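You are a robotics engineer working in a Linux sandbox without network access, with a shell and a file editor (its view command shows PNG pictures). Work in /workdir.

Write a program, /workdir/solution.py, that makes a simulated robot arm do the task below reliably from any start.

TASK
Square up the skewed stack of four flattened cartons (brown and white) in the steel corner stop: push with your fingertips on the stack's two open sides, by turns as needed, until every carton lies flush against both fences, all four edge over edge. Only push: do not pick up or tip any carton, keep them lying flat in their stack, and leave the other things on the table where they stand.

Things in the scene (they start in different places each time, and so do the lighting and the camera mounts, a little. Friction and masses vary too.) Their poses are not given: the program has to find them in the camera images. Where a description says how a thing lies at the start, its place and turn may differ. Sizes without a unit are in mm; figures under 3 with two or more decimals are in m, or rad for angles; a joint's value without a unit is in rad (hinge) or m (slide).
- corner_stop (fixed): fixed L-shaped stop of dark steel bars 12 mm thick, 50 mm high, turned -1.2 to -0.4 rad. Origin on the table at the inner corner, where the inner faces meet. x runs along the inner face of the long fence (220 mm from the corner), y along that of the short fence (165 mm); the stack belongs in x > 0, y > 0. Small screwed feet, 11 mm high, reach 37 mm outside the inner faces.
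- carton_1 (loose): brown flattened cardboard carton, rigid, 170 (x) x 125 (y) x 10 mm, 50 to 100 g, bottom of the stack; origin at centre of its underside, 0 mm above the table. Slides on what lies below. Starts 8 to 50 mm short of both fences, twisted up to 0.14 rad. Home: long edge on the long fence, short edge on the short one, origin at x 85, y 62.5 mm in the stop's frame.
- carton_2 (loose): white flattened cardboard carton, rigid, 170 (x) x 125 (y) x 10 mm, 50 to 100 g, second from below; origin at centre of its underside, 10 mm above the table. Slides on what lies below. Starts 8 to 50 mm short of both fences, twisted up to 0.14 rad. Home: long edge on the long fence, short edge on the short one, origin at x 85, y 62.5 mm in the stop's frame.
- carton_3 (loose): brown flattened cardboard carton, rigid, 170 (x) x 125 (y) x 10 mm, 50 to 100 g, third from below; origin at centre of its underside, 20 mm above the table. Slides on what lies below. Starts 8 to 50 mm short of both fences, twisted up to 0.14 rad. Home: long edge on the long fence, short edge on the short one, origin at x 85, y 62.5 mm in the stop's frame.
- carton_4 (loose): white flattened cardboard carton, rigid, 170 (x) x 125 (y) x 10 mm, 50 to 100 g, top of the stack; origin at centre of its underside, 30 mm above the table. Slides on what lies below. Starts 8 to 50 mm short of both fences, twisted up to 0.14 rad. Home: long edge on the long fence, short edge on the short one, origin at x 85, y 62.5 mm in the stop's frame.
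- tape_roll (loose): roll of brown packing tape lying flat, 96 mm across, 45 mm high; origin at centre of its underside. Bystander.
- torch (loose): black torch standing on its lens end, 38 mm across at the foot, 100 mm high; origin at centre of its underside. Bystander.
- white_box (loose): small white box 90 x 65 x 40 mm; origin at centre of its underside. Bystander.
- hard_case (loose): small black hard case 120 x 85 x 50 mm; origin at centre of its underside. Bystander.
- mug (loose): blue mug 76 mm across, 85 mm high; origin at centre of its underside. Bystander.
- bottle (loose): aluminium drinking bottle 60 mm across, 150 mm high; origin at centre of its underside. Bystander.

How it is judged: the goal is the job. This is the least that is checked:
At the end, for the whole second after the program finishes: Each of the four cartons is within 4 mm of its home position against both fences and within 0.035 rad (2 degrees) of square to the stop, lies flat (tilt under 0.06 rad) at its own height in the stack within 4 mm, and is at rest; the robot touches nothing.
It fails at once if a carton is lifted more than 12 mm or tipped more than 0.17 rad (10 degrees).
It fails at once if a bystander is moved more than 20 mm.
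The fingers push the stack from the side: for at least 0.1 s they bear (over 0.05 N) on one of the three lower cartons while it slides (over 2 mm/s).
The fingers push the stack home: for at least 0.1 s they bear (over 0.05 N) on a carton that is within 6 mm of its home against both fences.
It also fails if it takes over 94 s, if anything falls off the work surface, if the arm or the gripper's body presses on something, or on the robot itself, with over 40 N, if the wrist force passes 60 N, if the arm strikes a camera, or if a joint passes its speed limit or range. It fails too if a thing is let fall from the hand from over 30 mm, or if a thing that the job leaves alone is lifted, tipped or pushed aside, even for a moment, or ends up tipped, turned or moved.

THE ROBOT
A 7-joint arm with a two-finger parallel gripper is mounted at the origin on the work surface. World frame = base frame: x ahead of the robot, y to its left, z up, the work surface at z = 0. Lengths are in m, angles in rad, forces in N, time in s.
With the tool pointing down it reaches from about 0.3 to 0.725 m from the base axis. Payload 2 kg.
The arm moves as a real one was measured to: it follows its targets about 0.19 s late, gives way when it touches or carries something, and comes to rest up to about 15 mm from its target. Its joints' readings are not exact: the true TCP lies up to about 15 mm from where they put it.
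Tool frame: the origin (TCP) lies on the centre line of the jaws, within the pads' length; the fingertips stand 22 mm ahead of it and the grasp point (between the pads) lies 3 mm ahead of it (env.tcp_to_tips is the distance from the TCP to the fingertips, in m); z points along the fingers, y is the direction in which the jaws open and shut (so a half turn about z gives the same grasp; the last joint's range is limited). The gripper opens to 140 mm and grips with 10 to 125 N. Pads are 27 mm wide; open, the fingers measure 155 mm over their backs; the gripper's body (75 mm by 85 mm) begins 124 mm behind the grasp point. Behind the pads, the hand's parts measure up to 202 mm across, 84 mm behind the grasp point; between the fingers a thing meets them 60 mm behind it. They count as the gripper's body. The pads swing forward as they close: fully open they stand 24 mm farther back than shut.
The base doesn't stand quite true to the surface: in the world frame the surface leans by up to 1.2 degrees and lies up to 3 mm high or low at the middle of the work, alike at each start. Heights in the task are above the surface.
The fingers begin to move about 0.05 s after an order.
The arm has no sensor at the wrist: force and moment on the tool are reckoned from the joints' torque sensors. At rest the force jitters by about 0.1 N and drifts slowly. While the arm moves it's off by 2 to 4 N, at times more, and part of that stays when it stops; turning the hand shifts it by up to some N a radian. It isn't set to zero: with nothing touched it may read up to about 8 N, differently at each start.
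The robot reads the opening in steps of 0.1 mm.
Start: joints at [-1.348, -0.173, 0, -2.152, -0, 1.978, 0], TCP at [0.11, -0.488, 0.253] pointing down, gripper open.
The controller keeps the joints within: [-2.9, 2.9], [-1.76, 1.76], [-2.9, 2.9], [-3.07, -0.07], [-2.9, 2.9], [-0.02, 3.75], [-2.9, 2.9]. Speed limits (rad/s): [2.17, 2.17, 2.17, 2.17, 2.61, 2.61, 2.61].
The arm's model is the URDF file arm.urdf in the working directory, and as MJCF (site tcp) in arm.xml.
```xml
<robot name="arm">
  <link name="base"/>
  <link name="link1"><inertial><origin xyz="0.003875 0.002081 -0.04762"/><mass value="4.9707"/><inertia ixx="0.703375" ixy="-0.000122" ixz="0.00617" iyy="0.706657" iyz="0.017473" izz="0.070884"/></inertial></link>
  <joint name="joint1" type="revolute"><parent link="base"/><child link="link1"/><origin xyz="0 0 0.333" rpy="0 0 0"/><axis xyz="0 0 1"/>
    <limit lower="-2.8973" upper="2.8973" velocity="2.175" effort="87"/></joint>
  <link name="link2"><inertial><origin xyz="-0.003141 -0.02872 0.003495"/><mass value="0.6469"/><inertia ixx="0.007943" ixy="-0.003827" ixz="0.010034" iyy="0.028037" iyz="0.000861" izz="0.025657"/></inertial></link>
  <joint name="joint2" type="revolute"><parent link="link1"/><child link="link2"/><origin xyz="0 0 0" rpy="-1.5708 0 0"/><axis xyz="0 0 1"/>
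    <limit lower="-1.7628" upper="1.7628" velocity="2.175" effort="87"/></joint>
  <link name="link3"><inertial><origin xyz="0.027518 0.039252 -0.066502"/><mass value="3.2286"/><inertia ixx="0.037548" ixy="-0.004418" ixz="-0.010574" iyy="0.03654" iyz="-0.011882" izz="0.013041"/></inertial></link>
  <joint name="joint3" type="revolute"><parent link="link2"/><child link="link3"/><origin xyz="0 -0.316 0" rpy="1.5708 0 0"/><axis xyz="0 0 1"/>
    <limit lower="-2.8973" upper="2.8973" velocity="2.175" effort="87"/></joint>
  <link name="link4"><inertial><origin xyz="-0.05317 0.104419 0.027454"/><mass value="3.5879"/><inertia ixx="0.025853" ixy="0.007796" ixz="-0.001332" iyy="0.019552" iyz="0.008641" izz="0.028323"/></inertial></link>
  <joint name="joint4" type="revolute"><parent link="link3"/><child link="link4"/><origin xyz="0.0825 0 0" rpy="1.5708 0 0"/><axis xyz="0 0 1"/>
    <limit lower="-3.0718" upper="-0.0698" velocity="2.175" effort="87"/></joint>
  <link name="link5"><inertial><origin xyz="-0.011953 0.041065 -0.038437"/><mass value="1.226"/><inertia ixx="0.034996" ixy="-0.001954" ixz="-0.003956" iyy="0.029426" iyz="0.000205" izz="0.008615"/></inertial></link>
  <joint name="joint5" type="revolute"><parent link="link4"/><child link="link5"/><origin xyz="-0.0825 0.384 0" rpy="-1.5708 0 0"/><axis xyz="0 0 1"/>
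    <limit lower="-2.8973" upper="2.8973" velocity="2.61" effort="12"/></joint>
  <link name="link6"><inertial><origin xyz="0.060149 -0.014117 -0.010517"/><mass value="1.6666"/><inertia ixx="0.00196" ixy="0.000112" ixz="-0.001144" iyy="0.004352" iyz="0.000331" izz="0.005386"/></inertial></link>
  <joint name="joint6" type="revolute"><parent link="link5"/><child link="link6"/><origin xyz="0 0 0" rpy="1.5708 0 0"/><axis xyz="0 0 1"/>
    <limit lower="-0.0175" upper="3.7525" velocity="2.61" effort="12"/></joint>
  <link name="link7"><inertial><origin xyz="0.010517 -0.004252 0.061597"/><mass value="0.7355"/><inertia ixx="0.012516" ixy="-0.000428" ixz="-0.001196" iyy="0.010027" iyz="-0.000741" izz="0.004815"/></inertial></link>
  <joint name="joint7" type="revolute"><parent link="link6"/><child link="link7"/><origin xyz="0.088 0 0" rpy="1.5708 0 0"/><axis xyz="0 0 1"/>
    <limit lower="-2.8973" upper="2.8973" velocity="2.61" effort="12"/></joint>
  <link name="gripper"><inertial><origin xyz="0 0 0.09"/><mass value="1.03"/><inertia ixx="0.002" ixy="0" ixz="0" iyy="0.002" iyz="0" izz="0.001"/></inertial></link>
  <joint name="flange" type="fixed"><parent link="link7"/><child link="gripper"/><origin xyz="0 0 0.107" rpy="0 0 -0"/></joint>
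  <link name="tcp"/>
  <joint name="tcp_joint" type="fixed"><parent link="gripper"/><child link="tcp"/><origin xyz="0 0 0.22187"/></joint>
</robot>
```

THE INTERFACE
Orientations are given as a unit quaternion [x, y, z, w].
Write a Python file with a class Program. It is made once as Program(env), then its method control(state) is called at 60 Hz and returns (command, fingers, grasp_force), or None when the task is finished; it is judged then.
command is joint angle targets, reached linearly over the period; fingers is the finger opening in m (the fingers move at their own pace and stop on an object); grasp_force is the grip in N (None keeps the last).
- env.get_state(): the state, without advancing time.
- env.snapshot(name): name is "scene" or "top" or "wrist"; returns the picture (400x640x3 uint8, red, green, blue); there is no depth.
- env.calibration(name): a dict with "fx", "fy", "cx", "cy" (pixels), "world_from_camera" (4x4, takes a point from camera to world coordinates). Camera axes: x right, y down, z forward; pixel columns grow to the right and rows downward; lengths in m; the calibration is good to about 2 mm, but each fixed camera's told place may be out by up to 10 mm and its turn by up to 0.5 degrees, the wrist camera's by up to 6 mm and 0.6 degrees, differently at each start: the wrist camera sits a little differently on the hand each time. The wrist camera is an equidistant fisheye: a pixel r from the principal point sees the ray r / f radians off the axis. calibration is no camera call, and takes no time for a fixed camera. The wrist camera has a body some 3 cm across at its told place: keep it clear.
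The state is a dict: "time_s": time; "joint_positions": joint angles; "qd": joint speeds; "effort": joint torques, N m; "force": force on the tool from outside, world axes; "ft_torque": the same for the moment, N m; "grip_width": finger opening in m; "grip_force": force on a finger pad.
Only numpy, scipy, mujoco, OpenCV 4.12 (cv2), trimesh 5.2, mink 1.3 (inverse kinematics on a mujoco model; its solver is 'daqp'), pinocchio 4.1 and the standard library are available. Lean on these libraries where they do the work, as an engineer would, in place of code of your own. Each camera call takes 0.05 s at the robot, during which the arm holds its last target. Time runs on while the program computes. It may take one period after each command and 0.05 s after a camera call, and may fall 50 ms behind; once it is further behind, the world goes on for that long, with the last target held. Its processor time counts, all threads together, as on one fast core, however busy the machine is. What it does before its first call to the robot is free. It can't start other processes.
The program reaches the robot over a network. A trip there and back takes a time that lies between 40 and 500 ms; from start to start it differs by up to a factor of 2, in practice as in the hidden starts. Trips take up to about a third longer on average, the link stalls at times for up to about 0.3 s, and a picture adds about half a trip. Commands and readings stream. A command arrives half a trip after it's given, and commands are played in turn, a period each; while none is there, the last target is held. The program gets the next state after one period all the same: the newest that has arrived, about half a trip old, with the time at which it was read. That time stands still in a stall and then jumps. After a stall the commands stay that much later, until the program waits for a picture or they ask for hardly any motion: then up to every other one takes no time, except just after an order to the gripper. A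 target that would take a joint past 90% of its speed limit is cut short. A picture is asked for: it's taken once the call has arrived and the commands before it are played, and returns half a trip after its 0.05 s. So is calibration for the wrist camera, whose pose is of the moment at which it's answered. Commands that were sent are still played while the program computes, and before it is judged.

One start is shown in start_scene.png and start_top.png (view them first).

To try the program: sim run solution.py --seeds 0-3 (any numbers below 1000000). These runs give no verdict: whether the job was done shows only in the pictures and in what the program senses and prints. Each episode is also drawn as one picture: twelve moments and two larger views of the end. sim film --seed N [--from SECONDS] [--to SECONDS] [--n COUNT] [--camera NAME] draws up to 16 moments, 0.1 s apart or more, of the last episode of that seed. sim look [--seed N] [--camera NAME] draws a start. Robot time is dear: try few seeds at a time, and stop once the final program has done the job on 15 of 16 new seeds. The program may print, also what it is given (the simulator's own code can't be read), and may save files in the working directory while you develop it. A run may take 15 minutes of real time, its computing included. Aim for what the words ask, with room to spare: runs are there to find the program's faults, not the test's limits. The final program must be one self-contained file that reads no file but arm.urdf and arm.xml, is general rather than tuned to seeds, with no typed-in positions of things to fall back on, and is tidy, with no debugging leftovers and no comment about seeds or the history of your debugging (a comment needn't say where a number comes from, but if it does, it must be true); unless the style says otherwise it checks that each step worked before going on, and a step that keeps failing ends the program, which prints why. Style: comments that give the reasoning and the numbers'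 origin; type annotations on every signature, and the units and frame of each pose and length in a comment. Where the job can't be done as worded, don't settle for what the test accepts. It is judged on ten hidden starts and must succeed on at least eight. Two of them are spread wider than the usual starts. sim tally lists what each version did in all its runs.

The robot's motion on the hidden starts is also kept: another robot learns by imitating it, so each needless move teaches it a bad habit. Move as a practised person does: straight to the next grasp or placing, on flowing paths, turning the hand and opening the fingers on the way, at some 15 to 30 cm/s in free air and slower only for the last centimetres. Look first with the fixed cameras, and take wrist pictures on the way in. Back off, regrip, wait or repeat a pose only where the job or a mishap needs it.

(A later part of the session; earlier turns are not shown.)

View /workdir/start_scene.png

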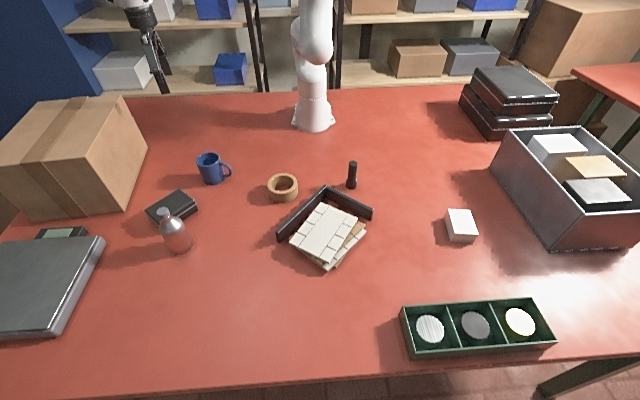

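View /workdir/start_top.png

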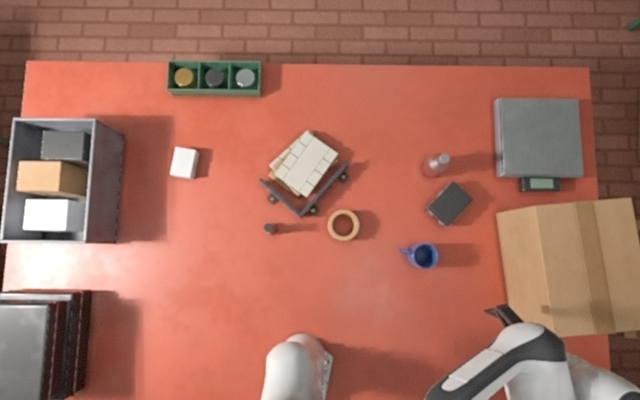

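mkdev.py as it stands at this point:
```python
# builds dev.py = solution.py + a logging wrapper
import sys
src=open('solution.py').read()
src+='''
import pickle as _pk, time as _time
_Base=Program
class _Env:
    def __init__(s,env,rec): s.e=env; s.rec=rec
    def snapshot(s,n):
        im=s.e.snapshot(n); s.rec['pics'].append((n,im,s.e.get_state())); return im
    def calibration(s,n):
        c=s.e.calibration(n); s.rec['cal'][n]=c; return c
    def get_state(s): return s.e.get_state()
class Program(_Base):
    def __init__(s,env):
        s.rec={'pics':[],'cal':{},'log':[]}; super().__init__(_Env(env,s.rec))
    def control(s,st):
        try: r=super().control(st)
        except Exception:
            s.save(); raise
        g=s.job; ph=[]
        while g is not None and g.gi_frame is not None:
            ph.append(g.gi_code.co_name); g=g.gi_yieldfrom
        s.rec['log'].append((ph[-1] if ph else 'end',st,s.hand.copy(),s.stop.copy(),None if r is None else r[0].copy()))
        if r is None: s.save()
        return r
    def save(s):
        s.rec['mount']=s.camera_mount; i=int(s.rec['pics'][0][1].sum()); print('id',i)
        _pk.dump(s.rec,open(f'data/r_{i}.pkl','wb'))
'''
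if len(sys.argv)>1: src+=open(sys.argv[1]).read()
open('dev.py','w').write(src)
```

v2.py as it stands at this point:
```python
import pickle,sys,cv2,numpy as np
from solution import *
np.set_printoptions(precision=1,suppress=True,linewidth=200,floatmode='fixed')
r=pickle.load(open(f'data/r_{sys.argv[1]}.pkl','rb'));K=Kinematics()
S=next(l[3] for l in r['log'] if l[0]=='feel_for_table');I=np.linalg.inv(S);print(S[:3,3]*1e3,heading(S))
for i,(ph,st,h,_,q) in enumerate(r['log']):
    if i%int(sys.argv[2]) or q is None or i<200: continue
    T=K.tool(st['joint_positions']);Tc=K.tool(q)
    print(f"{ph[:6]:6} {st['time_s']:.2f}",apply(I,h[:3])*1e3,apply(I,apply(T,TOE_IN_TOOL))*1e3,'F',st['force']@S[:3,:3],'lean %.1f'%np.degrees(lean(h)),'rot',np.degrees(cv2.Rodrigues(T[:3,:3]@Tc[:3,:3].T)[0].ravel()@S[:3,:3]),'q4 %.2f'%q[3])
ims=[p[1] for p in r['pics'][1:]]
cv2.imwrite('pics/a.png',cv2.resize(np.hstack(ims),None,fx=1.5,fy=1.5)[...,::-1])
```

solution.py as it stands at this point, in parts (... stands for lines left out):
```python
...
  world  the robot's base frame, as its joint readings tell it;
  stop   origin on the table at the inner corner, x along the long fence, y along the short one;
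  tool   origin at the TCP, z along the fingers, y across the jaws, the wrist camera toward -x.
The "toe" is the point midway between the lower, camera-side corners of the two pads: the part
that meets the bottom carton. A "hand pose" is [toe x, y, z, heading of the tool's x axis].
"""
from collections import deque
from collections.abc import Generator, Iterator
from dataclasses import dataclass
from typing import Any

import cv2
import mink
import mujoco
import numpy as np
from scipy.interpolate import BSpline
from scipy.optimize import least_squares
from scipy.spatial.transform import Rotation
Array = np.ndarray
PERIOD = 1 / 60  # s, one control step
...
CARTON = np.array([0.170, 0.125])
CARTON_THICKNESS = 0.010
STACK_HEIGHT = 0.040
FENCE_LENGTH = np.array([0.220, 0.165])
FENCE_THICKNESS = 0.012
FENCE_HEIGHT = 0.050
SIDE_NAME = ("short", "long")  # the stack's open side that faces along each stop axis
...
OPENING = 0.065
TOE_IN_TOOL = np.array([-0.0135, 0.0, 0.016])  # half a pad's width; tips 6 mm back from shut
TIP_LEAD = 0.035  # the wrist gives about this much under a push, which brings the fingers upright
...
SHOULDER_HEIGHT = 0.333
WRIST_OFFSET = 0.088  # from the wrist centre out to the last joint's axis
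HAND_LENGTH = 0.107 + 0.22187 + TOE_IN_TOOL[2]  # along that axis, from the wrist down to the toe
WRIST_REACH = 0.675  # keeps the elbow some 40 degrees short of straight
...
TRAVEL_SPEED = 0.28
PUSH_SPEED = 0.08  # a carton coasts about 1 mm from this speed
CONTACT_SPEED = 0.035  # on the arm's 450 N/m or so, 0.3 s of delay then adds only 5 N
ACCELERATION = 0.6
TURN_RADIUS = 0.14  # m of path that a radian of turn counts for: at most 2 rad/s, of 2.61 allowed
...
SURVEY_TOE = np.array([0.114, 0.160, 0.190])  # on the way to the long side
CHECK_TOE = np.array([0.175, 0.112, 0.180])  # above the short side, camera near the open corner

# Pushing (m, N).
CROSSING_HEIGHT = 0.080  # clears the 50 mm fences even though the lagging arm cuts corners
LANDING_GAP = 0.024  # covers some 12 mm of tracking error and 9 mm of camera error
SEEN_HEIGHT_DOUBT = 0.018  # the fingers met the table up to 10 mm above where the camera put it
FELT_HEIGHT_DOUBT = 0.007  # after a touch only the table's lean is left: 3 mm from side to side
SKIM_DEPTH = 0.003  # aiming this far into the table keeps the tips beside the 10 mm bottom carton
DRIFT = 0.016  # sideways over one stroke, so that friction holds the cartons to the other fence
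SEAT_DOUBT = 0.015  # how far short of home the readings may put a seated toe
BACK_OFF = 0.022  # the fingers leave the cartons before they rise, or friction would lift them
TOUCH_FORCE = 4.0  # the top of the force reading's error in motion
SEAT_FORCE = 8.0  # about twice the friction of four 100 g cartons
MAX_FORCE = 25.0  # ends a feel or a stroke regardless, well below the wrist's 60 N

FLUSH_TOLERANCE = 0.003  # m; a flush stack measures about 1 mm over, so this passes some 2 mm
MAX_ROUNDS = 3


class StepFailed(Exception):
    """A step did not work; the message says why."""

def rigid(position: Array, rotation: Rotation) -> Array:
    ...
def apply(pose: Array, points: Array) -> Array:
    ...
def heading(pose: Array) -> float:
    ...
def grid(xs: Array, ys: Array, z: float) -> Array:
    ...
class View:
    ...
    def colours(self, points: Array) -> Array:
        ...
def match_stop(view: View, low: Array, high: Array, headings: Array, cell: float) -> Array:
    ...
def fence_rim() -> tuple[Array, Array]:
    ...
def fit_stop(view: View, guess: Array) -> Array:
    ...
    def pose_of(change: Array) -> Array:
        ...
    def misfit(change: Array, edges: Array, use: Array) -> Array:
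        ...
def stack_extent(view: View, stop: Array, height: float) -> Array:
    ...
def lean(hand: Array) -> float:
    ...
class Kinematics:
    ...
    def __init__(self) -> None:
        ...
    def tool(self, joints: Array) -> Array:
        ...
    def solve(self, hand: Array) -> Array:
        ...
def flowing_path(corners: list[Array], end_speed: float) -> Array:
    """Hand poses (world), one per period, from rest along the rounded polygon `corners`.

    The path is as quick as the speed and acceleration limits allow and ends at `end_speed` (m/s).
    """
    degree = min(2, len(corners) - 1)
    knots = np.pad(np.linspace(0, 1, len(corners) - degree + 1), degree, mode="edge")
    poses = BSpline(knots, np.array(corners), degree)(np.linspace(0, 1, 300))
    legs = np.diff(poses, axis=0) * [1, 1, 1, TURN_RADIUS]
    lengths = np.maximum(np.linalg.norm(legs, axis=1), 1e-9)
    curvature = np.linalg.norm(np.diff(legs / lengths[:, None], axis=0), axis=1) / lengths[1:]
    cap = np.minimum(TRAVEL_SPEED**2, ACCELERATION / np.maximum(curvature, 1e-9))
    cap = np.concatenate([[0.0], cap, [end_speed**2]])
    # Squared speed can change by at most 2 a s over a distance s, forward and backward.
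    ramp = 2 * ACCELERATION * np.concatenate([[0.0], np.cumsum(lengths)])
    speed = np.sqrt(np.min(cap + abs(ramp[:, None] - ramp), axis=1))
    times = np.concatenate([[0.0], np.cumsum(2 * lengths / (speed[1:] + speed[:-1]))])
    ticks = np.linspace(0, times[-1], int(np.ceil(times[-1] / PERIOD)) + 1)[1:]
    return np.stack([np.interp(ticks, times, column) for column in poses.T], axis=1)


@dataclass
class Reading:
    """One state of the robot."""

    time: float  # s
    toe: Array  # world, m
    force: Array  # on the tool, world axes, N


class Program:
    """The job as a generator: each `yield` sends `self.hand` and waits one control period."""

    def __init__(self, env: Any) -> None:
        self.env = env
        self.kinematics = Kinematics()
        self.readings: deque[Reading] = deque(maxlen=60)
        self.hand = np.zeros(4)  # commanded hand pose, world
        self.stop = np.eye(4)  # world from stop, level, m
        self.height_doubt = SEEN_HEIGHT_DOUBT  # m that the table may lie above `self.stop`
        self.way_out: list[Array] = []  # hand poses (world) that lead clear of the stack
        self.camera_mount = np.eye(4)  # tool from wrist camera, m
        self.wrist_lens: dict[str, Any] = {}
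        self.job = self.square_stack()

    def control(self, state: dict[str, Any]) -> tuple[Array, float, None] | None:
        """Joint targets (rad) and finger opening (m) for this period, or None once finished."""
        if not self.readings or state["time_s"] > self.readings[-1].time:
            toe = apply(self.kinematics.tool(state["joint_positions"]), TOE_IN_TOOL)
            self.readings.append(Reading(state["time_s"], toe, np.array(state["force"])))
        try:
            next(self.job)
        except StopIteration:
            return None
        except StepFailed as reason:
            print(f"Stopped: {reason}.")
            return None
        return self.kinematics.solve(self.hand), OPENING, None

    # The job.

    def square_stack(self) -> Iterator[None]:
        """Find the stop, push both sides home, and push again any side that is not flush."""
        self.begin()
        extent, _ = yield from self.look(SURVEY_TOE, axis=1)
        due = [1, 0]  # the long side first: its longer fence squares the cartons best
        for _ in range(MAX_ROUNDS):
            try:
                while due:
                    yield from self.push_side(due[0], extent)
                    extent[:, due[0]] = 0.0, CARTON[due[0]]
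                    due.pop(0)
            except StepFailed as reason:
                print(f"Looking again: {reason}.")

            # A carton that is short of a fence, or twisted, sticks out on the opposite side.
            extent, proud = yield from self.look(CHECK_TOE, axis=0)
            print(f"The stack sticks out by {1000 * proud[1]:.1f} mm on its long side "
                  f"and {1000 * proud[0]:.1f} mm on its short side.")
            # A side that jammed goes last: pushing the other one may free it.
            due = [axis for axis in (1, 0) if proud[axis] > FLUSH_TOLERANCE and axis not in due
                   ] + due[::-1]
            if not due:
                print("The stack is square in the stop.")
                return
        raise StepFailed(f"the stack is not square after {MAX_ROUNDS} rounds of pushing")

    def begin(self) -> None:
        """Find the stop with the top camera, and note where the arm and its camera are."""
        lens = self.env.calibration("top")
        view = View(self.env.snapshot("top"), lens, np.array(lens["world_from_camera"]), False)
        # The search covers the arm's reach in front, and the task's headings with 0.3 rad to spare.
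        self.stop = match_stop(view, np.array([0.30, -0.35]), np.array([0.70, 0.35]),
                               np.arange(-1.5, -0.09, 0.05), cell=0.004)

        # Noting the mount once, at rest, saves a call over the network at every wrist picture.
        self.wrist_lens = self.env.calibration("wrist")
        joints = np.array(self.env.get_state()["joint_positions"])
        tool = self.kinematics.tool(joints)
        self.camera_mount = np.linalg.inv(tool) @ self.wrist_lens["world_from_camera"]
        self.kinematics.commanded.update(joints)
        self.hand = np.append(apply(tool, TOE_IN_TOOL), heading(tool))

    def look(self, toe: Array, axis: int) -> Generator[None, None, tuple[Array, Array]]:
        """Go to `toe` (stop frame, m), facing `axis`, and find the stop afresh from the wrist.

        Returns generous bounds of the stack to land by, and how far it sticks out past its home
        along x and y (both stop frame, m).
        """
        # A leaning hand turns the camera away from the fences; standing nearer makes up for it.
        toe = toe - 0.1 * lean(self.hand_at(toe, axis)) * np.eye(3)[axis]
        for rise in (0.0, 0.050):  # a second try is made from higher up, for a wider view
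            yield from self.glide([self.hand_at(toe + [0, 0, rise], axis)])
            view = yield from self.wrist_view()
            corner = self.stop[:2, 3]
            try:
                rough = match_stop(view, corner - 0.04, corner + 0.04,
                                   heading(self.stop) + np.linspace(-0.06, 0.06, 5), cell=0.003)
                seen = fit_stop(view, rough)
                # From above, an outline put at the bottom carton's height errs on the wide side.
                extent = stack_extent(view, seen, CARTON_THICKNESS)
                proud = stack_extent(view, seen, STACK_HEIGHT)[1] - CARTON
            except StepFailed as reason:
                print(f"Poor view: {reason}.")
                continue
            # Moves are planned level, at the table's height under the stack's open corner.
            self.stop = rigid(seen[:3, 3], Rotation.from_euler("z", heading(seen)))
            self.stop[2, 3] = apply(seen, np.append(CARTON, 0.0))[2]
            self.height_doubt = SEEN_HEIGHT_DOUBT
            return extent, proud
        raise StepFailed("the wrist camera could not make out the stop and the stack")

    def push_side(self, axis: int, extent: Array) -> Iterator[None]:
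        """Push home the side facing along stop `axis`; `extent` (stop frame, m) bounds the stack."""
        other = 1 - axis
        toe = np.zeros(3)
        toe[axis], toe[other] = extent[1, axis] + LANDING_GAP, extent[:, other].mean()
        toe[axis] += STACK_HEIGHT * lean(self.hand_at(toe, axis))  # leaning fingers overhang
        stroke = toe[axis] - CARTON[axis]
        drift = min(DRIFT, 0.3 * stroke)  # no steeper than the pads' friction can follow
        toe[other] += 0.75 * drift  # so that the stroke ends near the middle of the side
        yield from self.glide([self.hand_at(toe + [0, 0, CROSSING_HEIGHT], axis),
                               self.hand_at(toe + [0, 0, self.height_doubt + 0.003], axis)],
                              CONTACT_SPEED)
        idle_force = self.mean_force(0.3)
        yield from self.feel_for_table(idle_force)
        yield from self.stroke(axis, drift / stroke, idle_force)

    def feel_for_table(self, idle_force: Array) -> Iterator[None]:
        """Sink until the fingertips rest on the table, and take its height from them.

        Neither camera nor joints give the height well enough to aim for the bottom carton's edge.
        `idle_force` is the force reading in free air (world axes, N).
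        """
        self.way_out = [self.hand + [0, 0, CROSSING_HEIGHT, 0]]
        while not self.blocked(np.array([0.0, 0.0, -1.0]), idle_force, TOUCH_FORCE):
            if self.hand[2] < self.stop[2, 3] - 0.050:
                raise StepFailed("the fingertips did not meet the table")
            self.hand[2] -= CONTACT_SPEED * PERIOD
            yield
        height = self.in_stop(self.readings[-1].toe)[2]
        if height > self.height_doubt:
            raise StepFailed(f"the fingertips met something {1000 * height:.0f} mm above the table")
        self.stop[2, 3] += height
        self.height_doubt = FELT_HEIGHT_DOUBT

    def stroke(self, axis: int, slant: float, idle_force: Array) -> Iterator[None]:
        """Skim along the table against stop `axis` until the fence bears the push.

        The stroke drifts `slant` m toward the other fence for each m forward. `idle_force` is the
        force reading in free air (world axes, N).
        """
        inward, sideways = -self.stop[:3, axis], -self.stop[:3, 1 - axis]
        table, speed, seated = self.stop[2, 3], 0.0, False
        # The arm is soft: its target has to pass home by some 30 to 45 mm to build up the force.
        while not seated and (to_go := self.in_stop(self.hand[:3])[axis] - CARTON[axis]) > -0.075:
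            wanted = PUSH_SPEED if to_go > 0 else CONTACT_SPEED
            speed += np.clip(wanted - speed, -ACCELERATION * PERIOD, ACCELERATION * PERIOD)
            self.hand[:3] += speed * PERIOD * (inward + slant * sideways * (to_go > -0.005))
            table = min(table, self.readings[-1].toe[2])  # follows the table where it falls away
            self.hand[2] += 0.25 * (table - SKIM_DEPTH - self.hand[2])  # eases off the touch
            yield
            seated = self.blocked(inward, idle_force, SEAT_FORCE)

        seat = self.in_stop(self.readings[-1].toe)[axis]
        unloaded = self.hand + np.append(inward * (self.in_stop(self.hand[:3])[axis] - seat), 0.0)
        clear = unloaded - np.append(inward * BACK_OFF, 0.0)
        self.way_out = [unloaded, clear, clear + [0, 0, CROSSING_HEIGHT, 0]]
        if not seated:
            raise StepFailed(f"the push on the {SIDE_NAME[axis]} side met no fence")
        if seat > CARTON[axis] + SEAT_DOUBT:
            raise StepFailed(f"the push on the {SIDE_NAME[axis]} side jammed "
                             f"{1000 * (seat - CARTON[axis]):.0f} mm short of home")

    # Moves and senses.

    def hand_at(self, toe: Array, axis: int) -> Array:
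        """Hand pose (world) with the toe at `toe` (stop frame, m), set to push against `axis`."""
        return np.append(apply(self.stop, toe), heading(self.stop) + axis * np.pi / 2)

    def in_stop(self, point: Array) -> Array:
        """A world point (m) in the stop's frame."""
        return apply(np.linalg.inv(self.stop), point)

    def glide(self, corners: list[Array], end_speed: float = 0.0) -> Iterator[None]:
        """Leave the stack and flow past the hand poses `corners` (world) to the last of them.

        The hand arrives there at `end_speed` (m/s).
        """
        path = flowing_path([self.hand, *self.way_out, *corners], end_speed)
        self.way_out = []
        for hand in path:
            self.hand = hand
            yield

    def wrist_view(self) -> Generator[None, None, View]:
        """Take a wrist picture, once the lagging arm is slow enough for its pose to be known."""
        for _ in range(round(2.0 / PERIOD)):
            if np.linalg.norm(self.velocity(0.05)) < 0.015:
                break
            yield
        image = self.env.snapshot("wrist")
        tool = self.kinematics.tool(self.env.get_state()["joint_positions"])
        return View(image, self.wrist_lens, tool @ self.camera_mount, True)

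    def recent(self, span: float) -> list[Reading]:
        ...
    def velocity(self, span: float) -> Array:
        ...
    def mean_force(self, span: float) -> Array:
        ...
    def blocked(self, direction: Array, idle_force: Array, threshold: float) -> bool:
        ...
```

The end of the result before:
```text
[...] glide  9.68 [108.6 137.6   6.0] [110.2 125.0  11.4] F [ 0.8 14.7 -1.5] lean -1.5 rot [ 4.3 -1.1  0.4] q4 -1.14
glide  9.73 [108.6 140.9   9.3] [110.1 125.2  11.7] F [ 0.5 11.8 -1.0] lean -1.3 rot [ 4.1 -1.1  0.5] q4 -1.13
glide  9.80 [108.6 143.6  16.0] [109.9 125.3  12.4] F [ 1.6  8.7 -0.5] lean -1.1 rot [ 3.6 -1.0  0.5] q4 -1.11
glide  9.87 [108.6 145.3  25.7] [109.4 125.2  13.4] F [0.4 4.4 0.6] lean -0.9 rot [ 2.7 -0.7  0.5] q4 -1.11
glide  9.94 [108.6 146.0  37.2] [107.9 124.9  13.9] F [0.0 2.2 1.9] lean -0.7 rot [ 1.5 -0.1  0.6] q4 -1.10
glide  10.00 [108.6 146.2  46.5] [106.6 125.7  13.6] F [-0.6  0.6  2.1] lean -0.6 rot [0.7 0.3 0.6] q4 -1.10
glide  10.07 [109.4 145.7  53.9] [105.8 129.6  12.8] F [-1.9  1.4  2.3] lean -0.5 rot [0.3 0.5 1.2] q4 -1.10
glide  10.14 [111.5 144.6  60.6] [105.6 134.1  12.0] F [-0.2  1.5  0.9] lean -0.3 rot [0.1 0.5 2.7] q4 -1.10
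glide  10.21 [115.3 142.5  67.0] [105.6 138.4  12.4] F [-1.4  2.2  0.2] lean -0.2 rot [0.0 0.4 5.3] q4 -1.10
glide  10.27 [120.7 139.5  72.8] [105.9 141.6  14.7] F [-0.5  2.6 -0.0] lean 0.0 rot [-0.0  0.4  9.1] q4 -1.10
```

```bash
cd /workdir; python - <<'E'
s=open('solution.py').read()
def between(a,b,new):
    global s
    i=s.index(a); j=s.index(b,i) if b else len(s); s=s[:i]+new+s[j:]
def rep(a,b):
    global s
    assert s.count(a)==1,a; s=s.replace(a,b)
rep("from collections.abc import Generator","from collections.abc import Callable, Generator")
between("SKIM_DEPTH =","FLUSH_TOLERANCE",'''SKIM_DEPTH = 0.002  # aiming this far into the table keeps the tips beside the 10 mm bottom carton
DRIFT = 0.016  # sideways over one stroke, so that friction holds the cartons to the other fence
SEAT_DOUBT = 0.008  # the readings put a seated toe up to 7 mm short of home
BACK_OFF = 0.020  # enough to overcome the joints' friction and leave the cartons
TOUCH_FORCE = 4.0  # the top of the force reading's error in motion
SEAT_FORCE = 8.0  # about twice the friction of four 100 g cartons
JAM_FORCE = 16.0  # a stack that sticks short of home is given twice that
MAX_FORCE = 25.0  # ends a feel or a stroke regardless, well below the wrist's 60 N

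''')
rep('''        self.way_out: list[Array] = []  # hand poses (world) that lead clear of the stack
''','')
between("        due = [1, 0]","            if not due:",'''        due = [1, 0]  # the long side first: its longer fence squares the cartons best
        for _ in range(MAX_ROUNDS):
            order = [1, 0]
            for axis in due:
                try:
                    yield from self.push_side(axis, extent)
                except StepFailed as reason:
                    print(f"Looking again: {reason}.")
                    order = [1 - axis, axis]  # pushing the other side first may free this one
                    break
                extent[:, axis] = 0.0, CARTON[axis]

            # A carton that is short of a fence, or twisted, sticks out on the opposite side.
            extent, proud = yield from self.look(CHECK_TOE, axis=0)
            print(f"The stack sticks out by {1000 * proud[1]:.1f} mm on its long side "
                  f"and {1000 * proud[0]:.1f} mm on its short side.")
            due = [axis for axis in order if proud[axis] > FLUSH_TOLERANCE]
''')
rep("self.glide([self.hand_at(toe + [0, 0, rise], axis)])","self.glide([*self.way_up(), self.hand_at(toe + [0, 0, rise], axis)])")
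rep('''self.glide([self.hand_at(toe + [0, 0, CROSSING_HEIGHT], axis),''','''self.glide([*self.way_up(), self.hand_at(toe + [0, 0, CROSSING_HEIGHT], axis),''')
rep('''        yield from self.stroke(axis, drift / stroke, idle_force)
''','''        seated = yield from self.stroke(axis, drift / stroke, idle_force)
        short = self.short_of_home(self.readings[-1].toe, axis)
        yield from self.let_go(axis)
        if not seated:
            raise StepFailed(f"the push on the {SIDE_NAME[axis]} side met no fence")
        if short > 2 * SEAT_DOUBT:
            raise StepFailed(f"the {SIDE_NAME[axis]} side jammed {1000 * short:.0f} mm from home")
''')
rep('''        self.way_out = [self.hand + [0, 0, CROSSING_HEIGHT, 0]]
''','')
between("    def stroke(","    # Moves and senses.",'''    def stroke(self, axis: int, slant: float, idle_force: Array) -> Generator[None, None, bool]:
        """Skim along the table against stop `axis`; return whether something stopped the push.

        The stroke drifts `slant` m toward the other fence for each m forward. `idle_force` is the
        force reading in free air (world axes, N).
        """
        inward, sideways = -self.stop[:3, axis], -self.stop[:3, 1 - axis]
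        table, speed = self.stop[2, 3], 0.0
        # The arm is soft: its target has to pass home by some 25 to 50 mm to build up the force.
        while (to_go := self.short_of_home(self.hand[:3], axis)) > -0.080:
            wanted = PUSH_SPEED if to_go > 0 else CONTACT_SPEED
            speed += np.clip(wanted - speed, -ACCELERATION * PERIOD, ACCELERATION * PERIOD)
            self.hand[:3] += speed * PERIOD * (inward + slant * sideways * (to_go > -0.005))
            table = min(table, self.readings[-1].toe[2])  # follows the table where it falls away
            self.hand[2] += 0.25 * (table - SKIM_DEPTH - self.hand[2])  # eases off the touch
            yield
            near_home = self.short_of_home(self.readings[-1].toe, axis) < SEAT_DOUBT
            if self.blocked(inward, idle_force, SEAT_FORCE if near_home else JAM_FORCE):
                return True
        return False

    def let_go(self, axis: int) -> Iterator[None]:
        """Draw back along stop `axis` until off the cartons: rising under load would lift them."""
        outward, seat = self.stop[:3, axis], self.readings[-1].toe
        back = ((seat - self.hand[:3]) @ outward + BACK_OFF) * outward
        # The target dips a little, as the tips tend to ride up while the joints reverse.
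        yield from self.glide([self.hand + np.append(back - [0, 0, SKIM_DEPTH], 0.0)])
        yield from self.wait_until(lambda: (self.readings[-1].toe - seat) @ outward > 0.001, 1.0)

''')
between("    def glide(","        image = self.env.snapshot",'''    def short_of_home(self, toe: Array, axis: int) -> float:
        """How far (m) a toe position (world, m) lies outside the squared stack along stop `axis`."""
        return float(self.in_stop(toe)[axis] - CARTON[axis])

    def way_up(self) -> list[Array]:
        """The hand pose (world) to rise through, if the fingers are down beside the stack."""
        height = self.in_stop(self.hand[:3])[2]
        return [self.hand + [0, 0, CROSSING_HEIGHT - height, 0]] if height < FENCE_HEIGHT else []

    def glide(self, corners: list[Array], end_speed: float = 0.0) -> Iterator[None]:
        """Flow past the hand poses `corners` (world), reaching the last at `end_speed` (m/s)."""
        for hand in flowing_path([self.hand, *corners], end_speed):
            self.hand = hand
            yield

    def wait_until(self, done: Callable[[], bool], limit: float) -> Iterator[None]:
        """Let the lagging arm catch up until `done` holds, for `limit` (s) at most."""
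        for _ in range(round(limit / PERIOD)):
            if done():
                return
            yield

    def wrist_view(self) -> Generator[None, None, View]:
        """Take a wrist picture, once the arm is slow enough for the camera's pose to be known."""
        yield from self.wait_until(lambda: np.linalg.norm(self.velocity(0.05)) < 0.015, 2.0)
''')
between("    cap = np.minimum(TRAVEL","    speed = np.sqrt",'''    travelled = np.concatenate([[0.0], np.cumsum(lengths)])
    # The speed tapers over the last centimetres, because hard braking makes the arm overshoot.
    taper = 0.04 + 3.5 * (travelled[-1] - travelled[1:-1])
    cap = np.minimum(np.minimum(TRAVEL_SPEED, taper)**2, ACCELERATION / np.maximum(curvature, 1e-9))
    cap = np.concatenate([[0.0], cap, [end_speed**2]])
    # Squared speed can change by at most 2 a s over a distance s, forward and backward.
    ramp = 2 * ACCELERATION * travelled
''')
open('solution.py','w').write(s)
E
awk 'length>100{print FILENAME":"FNR}' solution.py; python mkdev.py; sim run dev.py --seeds 10,36,55 | tee out.txt; python v4.py $(grep -oP 'id \K\d+' out.txt); python v2.py 81318823 6 | awk '$2>4.5 && $2<12.3'
```

```text
solution.py:448
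solution.py:526
seed 10: ran (19.67 s, 0.17 s of it while the program computed)
  peaks (forces smoothed over 0.04 s; joint_speed as a share of its limit): {'wrist_N': 14.72, 'joint_speed': 0.55}
  printed:
    The stack sticks out by 0.9 mm on its long side and 0.7 mm on its short side.
    The stack is square in the stop.
    id 81318823
seed 36: ran (18.37 s, 0.12 s of it while the program computed)
  peaks (forces smoothed over 0.04 s; joint_speed as a share of its limit): {'wrist_N': 12.53, 'joint_speed': 0.53}
  printed:
    The stack sticks out by 0.9 mm on its long side and 0.7 mm on its short side.
    The stack is square in the stop.
    id 81640702
seed 55: ran (18.76 s, 0.12 s of it while the program computed)
  peaks (forces smoothed over 0.04 s; joint_speed as a share of its limit): {'wrist_N': 12.31, 'joint_speed': 0.54}
  printed:
    The stack sticks out by 0.9 mm on its long side and -0.1 mm on its short side.
    The stack is square in the stop.
    id 93584494
seed 10 drawn, picture: /workdir/pics/film_20_10.png
seed 36 drawn, picture: /workdir/pics/film_20_36.png
seed 55 drawn, picture: /workdir/pics/film_20_55.png
3 run
81318823 stop [574.8  26.7  -3.9] -1.08 ext [ 11.9  22.3 215.9 185.7] T 18.2
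  ax 1 gap@42 15.9 land [124.1 210.5   8.3] vz -37 seat [110.5 123.5   8.9] zmax 0.6 lat -9.6 away 0.4 F [ 1.6 10.2 -2.5] tilt 1.3 clear@4 1.1 lean 11.9
  ax 0 gap@42 18.6 land [236.6  74.5   6.9] vz -34 seat [155.8  64.5   7.7] zmax 0.8 lat -5.3 away 0.7 F [ 8.3  1.4 -0.8] tilt 0.2 clear@4 23.2 lean 1.7
81640702 stop [492.7 -58.2   0.9] -0.87 ext [ 15.9  23.9 214.3 179.1] T 16.8
  ax 1 gap@42 14.8 land [120.4 200.1   4.9] vz -38 seat [116.4 130.6   3.6] zmax 0.2 lat -6.5 away 0.5 F [ 2.6  9.6 -0.0] tilt 0.1 clear@4 24.1 lean -2.0
  ax 0 gap@42 17.0 land [234.8  67.0   2.5] vz -34 seat [162.3  63.4   2.5] zmax 0.2 lat -4.0 away 0.7 F [8.7 0.7 0.6] tilt 0.4 clear@4 21.9 lean -2.0
93584494 stop [553.3   9.0   5.9] -1.01 ext [ 11.9  20.7 215.9 175.1] T 17.2
  ax 1 gap@42 14.3 land [124.6 195.2  -1.4] vz -36 seat [110.2 128.8  -1.0] zmax 0.4 lat -10.7 away 0.2 F [-1.9 10.3 -1.0] tilt 0.7 clear@4 21.4 lean 5.7
  ax 0 gap@42 17.7 land [236.7  68.5  -2.7] vz -32 seat [160.5  62.3  -2.2] zmax 0.5 lat -6.4 away 0.4 F [ 9.5  0.2 -0.7] tilt 0.1 clear@4 23.7 lean -0.1
glide  4.58 [ 97.6 152.8 184.1] [ 94.5 139.3 196.0] F [-0.7  2.0  1.5] lean 5.6 rot [-1.3 -0.3 -0.5] q4 -1.17
glide  4.68 [100.8 160.1 171.8] [ 94.6 140.0 195.1] F [-0.9  1.1  1.2] lean 6.2 rot [-1.9 -0.3 -0.6] q4 -1.16
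glide  4.78 [105.2 170.0 154.5] [ 95.4 142.8 192.1] F [-3.2  1.1  2.1] lean 7.1 rot [-2.5 -0.3 -0.7] q4 -1.15
glide  4.80 [110.5 182.0 131.9] [ 95.8 143.9 190.7] F [-1.4  0.2  3.3] lean 8.3 rot [-3.6 -0.3 -0.9] q4 -1.14
glide  4.80 [115.6 193.7 107.4] [ 95.8 143.9 190.7] F [-1.4  0.2  3.3] lean 9.6 rot [-4.8 -0.3 -1.1] q4 -1.12
glide  5.08 [120.0 203.7  83.0] [102.6 159.6 157.5] F [-0.6  2.3  0.8] lean 10.6 rot [-4.6 -0.3 -1.0] q4 -1.10
glide  5.17 [123.0 210.4  62.8] [103.5 161.1 151.5] F [-0.6  1.5  1.8] lean 11.3 rot [-5.3 -0.2 -1.0] q4 -1.08
glide  5.28 [124.6 214.2  47.5] [105.3 167.1 146.9] F [-1.0  0.9  3.6] lean 11.7 rot [-4.9 -0.3 -1.0] q4 -1.07
glide  5.38 [125.5 216.0  36.6] [108.2 175.9 136.3] F [-1.6  2.0  3.3] lean 11.9 rot [-4.0 -0.4 -0.9] q4 -1.07
glide  5.47 [125.8 216.9  28.7] [112.1 185.7 115.3] F [-1.0  2.6  3.5] lean 12.0 rot [-3.0 -0.4 -0.7] q4 -1.07
glide  5.54 [125.9 217.1  23.1] [114.6 191.4  97.8] F [-0.7  0.2  1.4] lean 12.0 rot [-2.5 -0.4 -0.6] q4 -1.06
feel_f 5.67 [125.9 217.1  19.2] [118.6 199.4  63.6] F [-0.9  1.2  0.5] lean 12.0 rot [-1.9 -0.3 -0.4] q4 -1.06
feel_f 5.78 [125.9 217.1  15.7] [120.6 203.3  44.4] F [-1.4  2.0  2.0] lean 12.0 rot [-1.6 -0.2 -0.4] q4 -1.06
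feel_f 5.88 [125.9 217.1  12.2] [121.9 206.1  31.6] F [-1.3  2.9  0.0] lean 12.0 rot [-1.4 -0.2 -0.3] q4 -1.06
feel_f 5.98 [125.9 217.1   8.7] [122.5 207.7  25.5] F [-0.3  3.7  1.3] lean 11.9 rot [-1.2 -0.2 -0.3] q4 -1.06
feel_f 6.08 [125.9 217.1   5.2] [122.8 208.6  22.7] F [-0.6  2.8  1.2] lean 11.9 rot [-1.1 -0.2 -0.3] q4 -1.06
feel_f 6.17 [125.9 217.1   1.7] [123.1 209.2  20.7] F [-0.4  2.8  2.3] lean 11.9 rot [-1.1 -0.2 -0.3] q4 -1.06
feel_f 6.28 [125.9 217.1  -1.8] [123.2 209.4  18.6] F [-1.8  2.6  2.1] lean 11.9 rot [-1.1 -0.2 -0.3] q4 -1.06
feel_f 6.38 [125.9 217.1  -5.3] [123.3 209.5  15.5] F [-2.4  2.6  2.6] lean 11.9 rot [-1.1 -0.2 -0.3] q4 -1.06
feel_f 6.47 [125.9 217.1  -8.8] [123.3 209.4  12.3] F [-1.0  2.1  3.8] lean 11.9 rot [-1.1 -0.2 -0.3] q4 -1.06
feel_f 6.58 [125.9 217.1 -12.3] [123.4 209.3   8.6] F [-0.3  2.7  4.0] lean 11.9 rot [-1.1 -0.2 -0.3] q4 -1.06
feel_f 6.67 [125.9 217.1 -15.8] [123.9 210.3   8.5] F [-0.4  1.5  3.5] lean 11.9 rot [-1.0 -0.2 -0.3] q4 -1.05
stroke 6.78 [125.8 216.6  -7.4] [124.1 210.5   8.2] F [-2.2 -1.7  9.2] lean 11.8 rot [-0.9 -0.2 -0.3] q4 -1.06
stroke 6.88 [124.9 211.1   3.7] [124.1 210.4   8.1] F [-2.1 -1.4  9.4] lean 10.9 rot [ 0.1 -0.2 -0.3] q4 -1.06
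stroke 6.94 [123.5 203.1   5.7] [124.0 210.4   8.1] F [-2.1 -1.5 10.6] lean 9.4 rot [ 1.5 -0.2 -0.3] q4 -1.07
stroke 7.08 [122.1 195.1   5.9] [124.0 210.4   7.9] F [-2.4 -1.9 12.6] lean 8.0 rot [ 2.9 -0.2 -0.3] q4 -1.07
stroke 7.17 [120.7 187.1   5.9] [124.2 210.6   8.2] F [-2.7 -2.9  9.4] lean 6.6 rot [ 4.4 -0.2 -0.3] q4 -1.08
stroke 7.28 [119.3 179.1   5.9] [124.1 210.6   8.4] F [-1.7 -1.3  6.3] lean 5.1 rot [ 5.8 -0.2 -0.3] q4 -1.08
stroke 7.38 [117.9 171.1   5.9] [123.9 210.3   8.5] F [-0.5  2.1  4.2] lean 3.7 rot [ 7.2 -0.2 -0.3] q4 -1.08
stroke 7.48 [116.6 163.1   5.9] [123.6 209.0   8.5] F [-0.1  5.0  4.5] lean 2.3 rot [ 8.3 -0.2 -0.2] q4 -1.08
stroke 7.58 [115.2 155.1   5.9] [123.0 205.2   8.5] F [-0.5  3.5  3.1] lean 0.9 rot [ 9.0 -0.1  0.1] q4 -1.09
stroke 7.68 [113.8 147.1   5.9] [122.3 199.3   8.5] F [0.7 6.0 3.4] lean -0.3 rot [ 9.1 -0.1  0.5] q4 -1.10
stroke 7.78 [112.4 139.1   5.9] [121.3 192.2   8.5] F [0.1 6.2 2.9] lean -1.3 rot [8.7 0.0 0.8] q4 -1.12
stroke 7.88 [111.0 131.1   5.9] [120.1 184.6   8.6] F [0.2 2.6 4.7] lean -1.7 rot [7.8 0.1 0.9] q4 -1.17
stroke 7.98 [109.6 123.3   5.9] [118.9 177.2   8.6] F [0.2 4.7 4.2] lean -1.9 rot [6.6 0.1 0.9] q4 -1.22
stroke 8.08 [109.0 119.1   5.9] [117.8 170.7   8.6] F [-0.1  5.5  4.0] lean -2.0 rot [5.5 0.1 0.9] q4 -1.25
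stroke 8.18 [109.0 115.6   5.9] [117.3 166.3   8.6] F [-0.4  6.7  4.7] lean -2.0 rot [ 4.7 -0.0  0.9] q4 -1.27
stroke 8.28 [109.0 112.1   5.9] [116.9 162.2   8.6] F [0.0 7.1 5.2] lean -2.0 rot [ 4.1 -0.1  0.9] q4 -1.29
stroke 8.38 [109.0 108.6   5.9] [115.5 156.2   8.6] F [0.7 6.8 4.0] lean -2.0 rot [ 3.5 -0.1  0.9] q4 -1.31
stroke 8.47 [109.0 105.1   5.9] [113.7 148.9   8.7] F [-0.8  6.9  3.9] lean -2.0 rot [2.8 0.0 1.0] q4 -1.33
stroke 8.57 [109.0 101.6   5.9] [112.0 141.4   8.8] F [0.2 5.8 4.1] lean -2.0 rot [2.2 0.2 0.9] q4 -1.35
stroke 8.67 [109.0  98.1   5.9] [111.2 136.9   8.8] F [-0.2  6.0  4.8] lean -2.0 rot [2.0 0.3 0.8] q4 -1.37
stroke 8.78 [109.0  94.6   5.9] [111.2 133.8   8.7] F [-0.2  5.4  2.6] lean -2.0 rot [2.1 0.2 0.7] q4 -1.39
stroke 8.88 [109.0  91.1   5.9] [111.3 131.0   8.7] F [0.3 5.6 3.3] lean -2.0 rot [2.1 0.2 0.6] q4 -1.41
stroke 8.98 [109.0  87.6   5.9] [111.5 128.3   8.7] F [0.3 8.4 3.3] lean -2.0 rot [2.2 0.1 0.5] q4 -1.43
stroke 9.08 [109.0  84.1   5.9] [111.1 127.2   8.7] F [1.7 8.9 3.6] lean -2.0 rot [ 2.4 -0.0  0.5] q4 -1.45
stroke 9.18 [109.0  80.6   5.9] [110.7 125.4   8.8] F [1.5 8.8 1.6] lean -2.0 rot [ 2.6 -0.1  0.5] q4 -1.47
stroke 9.28 [109.0  77.1   5.9] [110.6 123.6   8.8] F [ 0.2 10.2 -0.2] lean -2.0 rot [ 2.7 -0.2  0.4] q4 -1.48
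glide  9.38 [109.0  74.3   5.9] [110.5 123.5   8.9] F [ 0.4 12.9 -1.3] lean -2.0 rot [ 3.0 -0.3  0.4] q4 -1.50
glide  9.47 [109.0  78.2   5.7] [110.5 123.6   9.1] F [ 0.2 14.4 -1.3] lean -2.0 rot [ 3.4 -0.5  0.4] q4 -1.48
glide  9.57 [109.0  88.0   5.5] [110.5 123.8   9.2] F [ 0.1 15.5 -1.8] lean -2.0 rot [ 3.7 -0.7  0.4] q4 -1.43
glide  9.68 [109.0 103.8   5.0] [110.6 123.9   9.6] F [-0.6 16.7 -0.8] lean -2.0 rot [ 4.1 -0.9  0.4] q4 -1.34
glide  9.78 [109.0 118.8   4.6] [110.6 124.1  10.2] F [-0.4 17.0  0.6] lean -2.0 rot [ 4.4 -1.0  0.4] q4 -1.25
glide  9.88 [109.0 129.4   4.3] [110.6 124.3  11.4] F [-1.3 13.8  1.3] lean -1.8 rot [ 4.4 -1.1  0.4] q4 -1.18
glide  9.98 [109.0 136.9   4.0] [110.4 124.5  11.6] F [-0.1 12.2  1.0] lean -1.5 rot [ 4.2 -1.1  0.4] q4 -1.14
glide  10.08 [109.0 142.2   3.9] [110.2 124.7  12.4] F [0.1 7.1 0.9] lean -1.2 rot [ 3.6 -1.0  0.4] q4 -1.12
glide  10.18 [109.0 143.5   4.5] [109.3 124.4  13.1] F [0.3 3.6 0.7] lean -1.0 rot [ 2.4 -0.4  0.5] q4 -1.11
glide  10.28 [109.1 143.5   9.1] [107.1 124.6  12.3] F [-1.0  2.4  2.0] lean -1.0 rot [1.2 0.2 0.7] q4 -1.11
glide  10.38 [109.7 143.2  19.9] [106.1 128.8  10.8] F [-1.6  2.1  2.0] lean -1.0 rot [0.7 0.5 1.1] q4 -1.11
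glide  10.48 [112.0 141.9  36.1] [106.2 134.9   9.2] F [-2.8 -3.0  5.7] lean -0.9 rot [0.5 0.4 2.8] q4 -1.11
glide  10.58 [117.1 139.3  52.8] [107.0 140.3  10.2] F [-0.4  2.7  1.4] lean -0.7 rot [0.6 0.3 6.3] q4 -1.10
glide  10.68 [124.8 135.2  66.5] [107.8 143.7   9.7] F [-0.9  1.0  0.9] lean -0.3 rot [ 0.4  0.1 11.7] q4 -1.10
glide  10.78 [135.9 129.3  77.4] [108.3 144.8  11.6] F [-0.4  2.0  2.3] lean 0.1 rot [ 0.1  0.2 19.2] q4 -1.10
glide  10.88 [149.2 122.3  84.3] [109.4 146.6  18.8] F [-0.6  1.2  0.9] lean 0.4 rot [-0.2  0.2 27.7] q4 -1.10
glide  10.97 [162.8 115.1  87.6] [112.4 147.7  31.3] F [-1.5  3.2  1.5] lean 0.7 rot [-0.4  0.1 35.1] q4 -1.10
glide  11.07 [176.6 107.9  88.3] [118.2 147.1  47.5] F [-2.8  2.5  0.9] lean 1.0 rot [-0.5 -0.0 41.1] q4 -1.10
glide  11.18 [190.3 100.6  87.1] [127.6 143.8  63.6] F [-2.0  2.7  0.6] lean 1.2 rot [-0.4 -0.2 45.1] q4 -1.11
glide  11.28 [203.9  93.4  83.6] [140.3 137.7  76.6] F [-2.0  2.2  3.5] lean 1.5 rot [-0.3 -0.3 47.0] q4 -1.11
glide  11.38 [217.1  86.5  76.4] [155.3 129.9  84.9] F [-3.1  2.6  2.1] lean 1.8 rot [-0.1 -0.2 47.5] q4 -1.11
glide  11.48 [227.5  81.0  65.8] [171.6 120.8  88.5] F [-0.2  2.2  3.7] lean 2.0 rot [ 0.1 -0.2 44.7] q4 -1.11
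glide  11.58 [234.3  77.4  53.0] [185.2 111.9  88.5] F [-1.0  1.8  1.3] lean 2.0 rot [ 0.4 -0.0 40.0] q4 -1.11
glide  11.68 [237.8  75.6  40.6] [197.5 103.7  88.3] F [-0.1  1.3  0.3] lean 2.0 rot [ 0.6  0.1 33.0] q4 -1.11
glide  11.78 [239.2  74.8  31.0] [207.8  95.9  86.6] F [-2.1  2.4  1.4] lean 1.9 rot [ 0.7  0.3 25.5] q4 -1.11
glide  11.88 [239.7  74.6  23.9] [218.5  86.0  80.8] F [-3.1  2.1  2.4] lean 1.9 rot [ 0.4  0.5 16.7] q4 -1.11
glide  11.97 [239.8  74.5  18.9] [226.0  79.4  72.0] F [-1.9  1.5  2.7] lean 1.8 rot [ 0.2  0.6 10.6] q4 -1.11
feel_f 12.08 [239.8  74.5  15.4] [232.6  75.0  58.0] F [-1.6  2.8  3.2] lean 1.8 rot [0.1 0.6 5.7] q4 -1.11
feel_f 12.18 [239.8  74.5  11.9] [235.2  73.4  45.4] F [-1.4  1.4  1.9] lean 1.8 rot [0.0 0.7 3.3] q4 -1.11
feel_f 12.28 [239.8  74.5   8.4] [235.7  73.1  33.6] F [-1.1  1.4  0.2] lean 1.8 rot [-0.1  0.8  1.9] q4 -1.11
```

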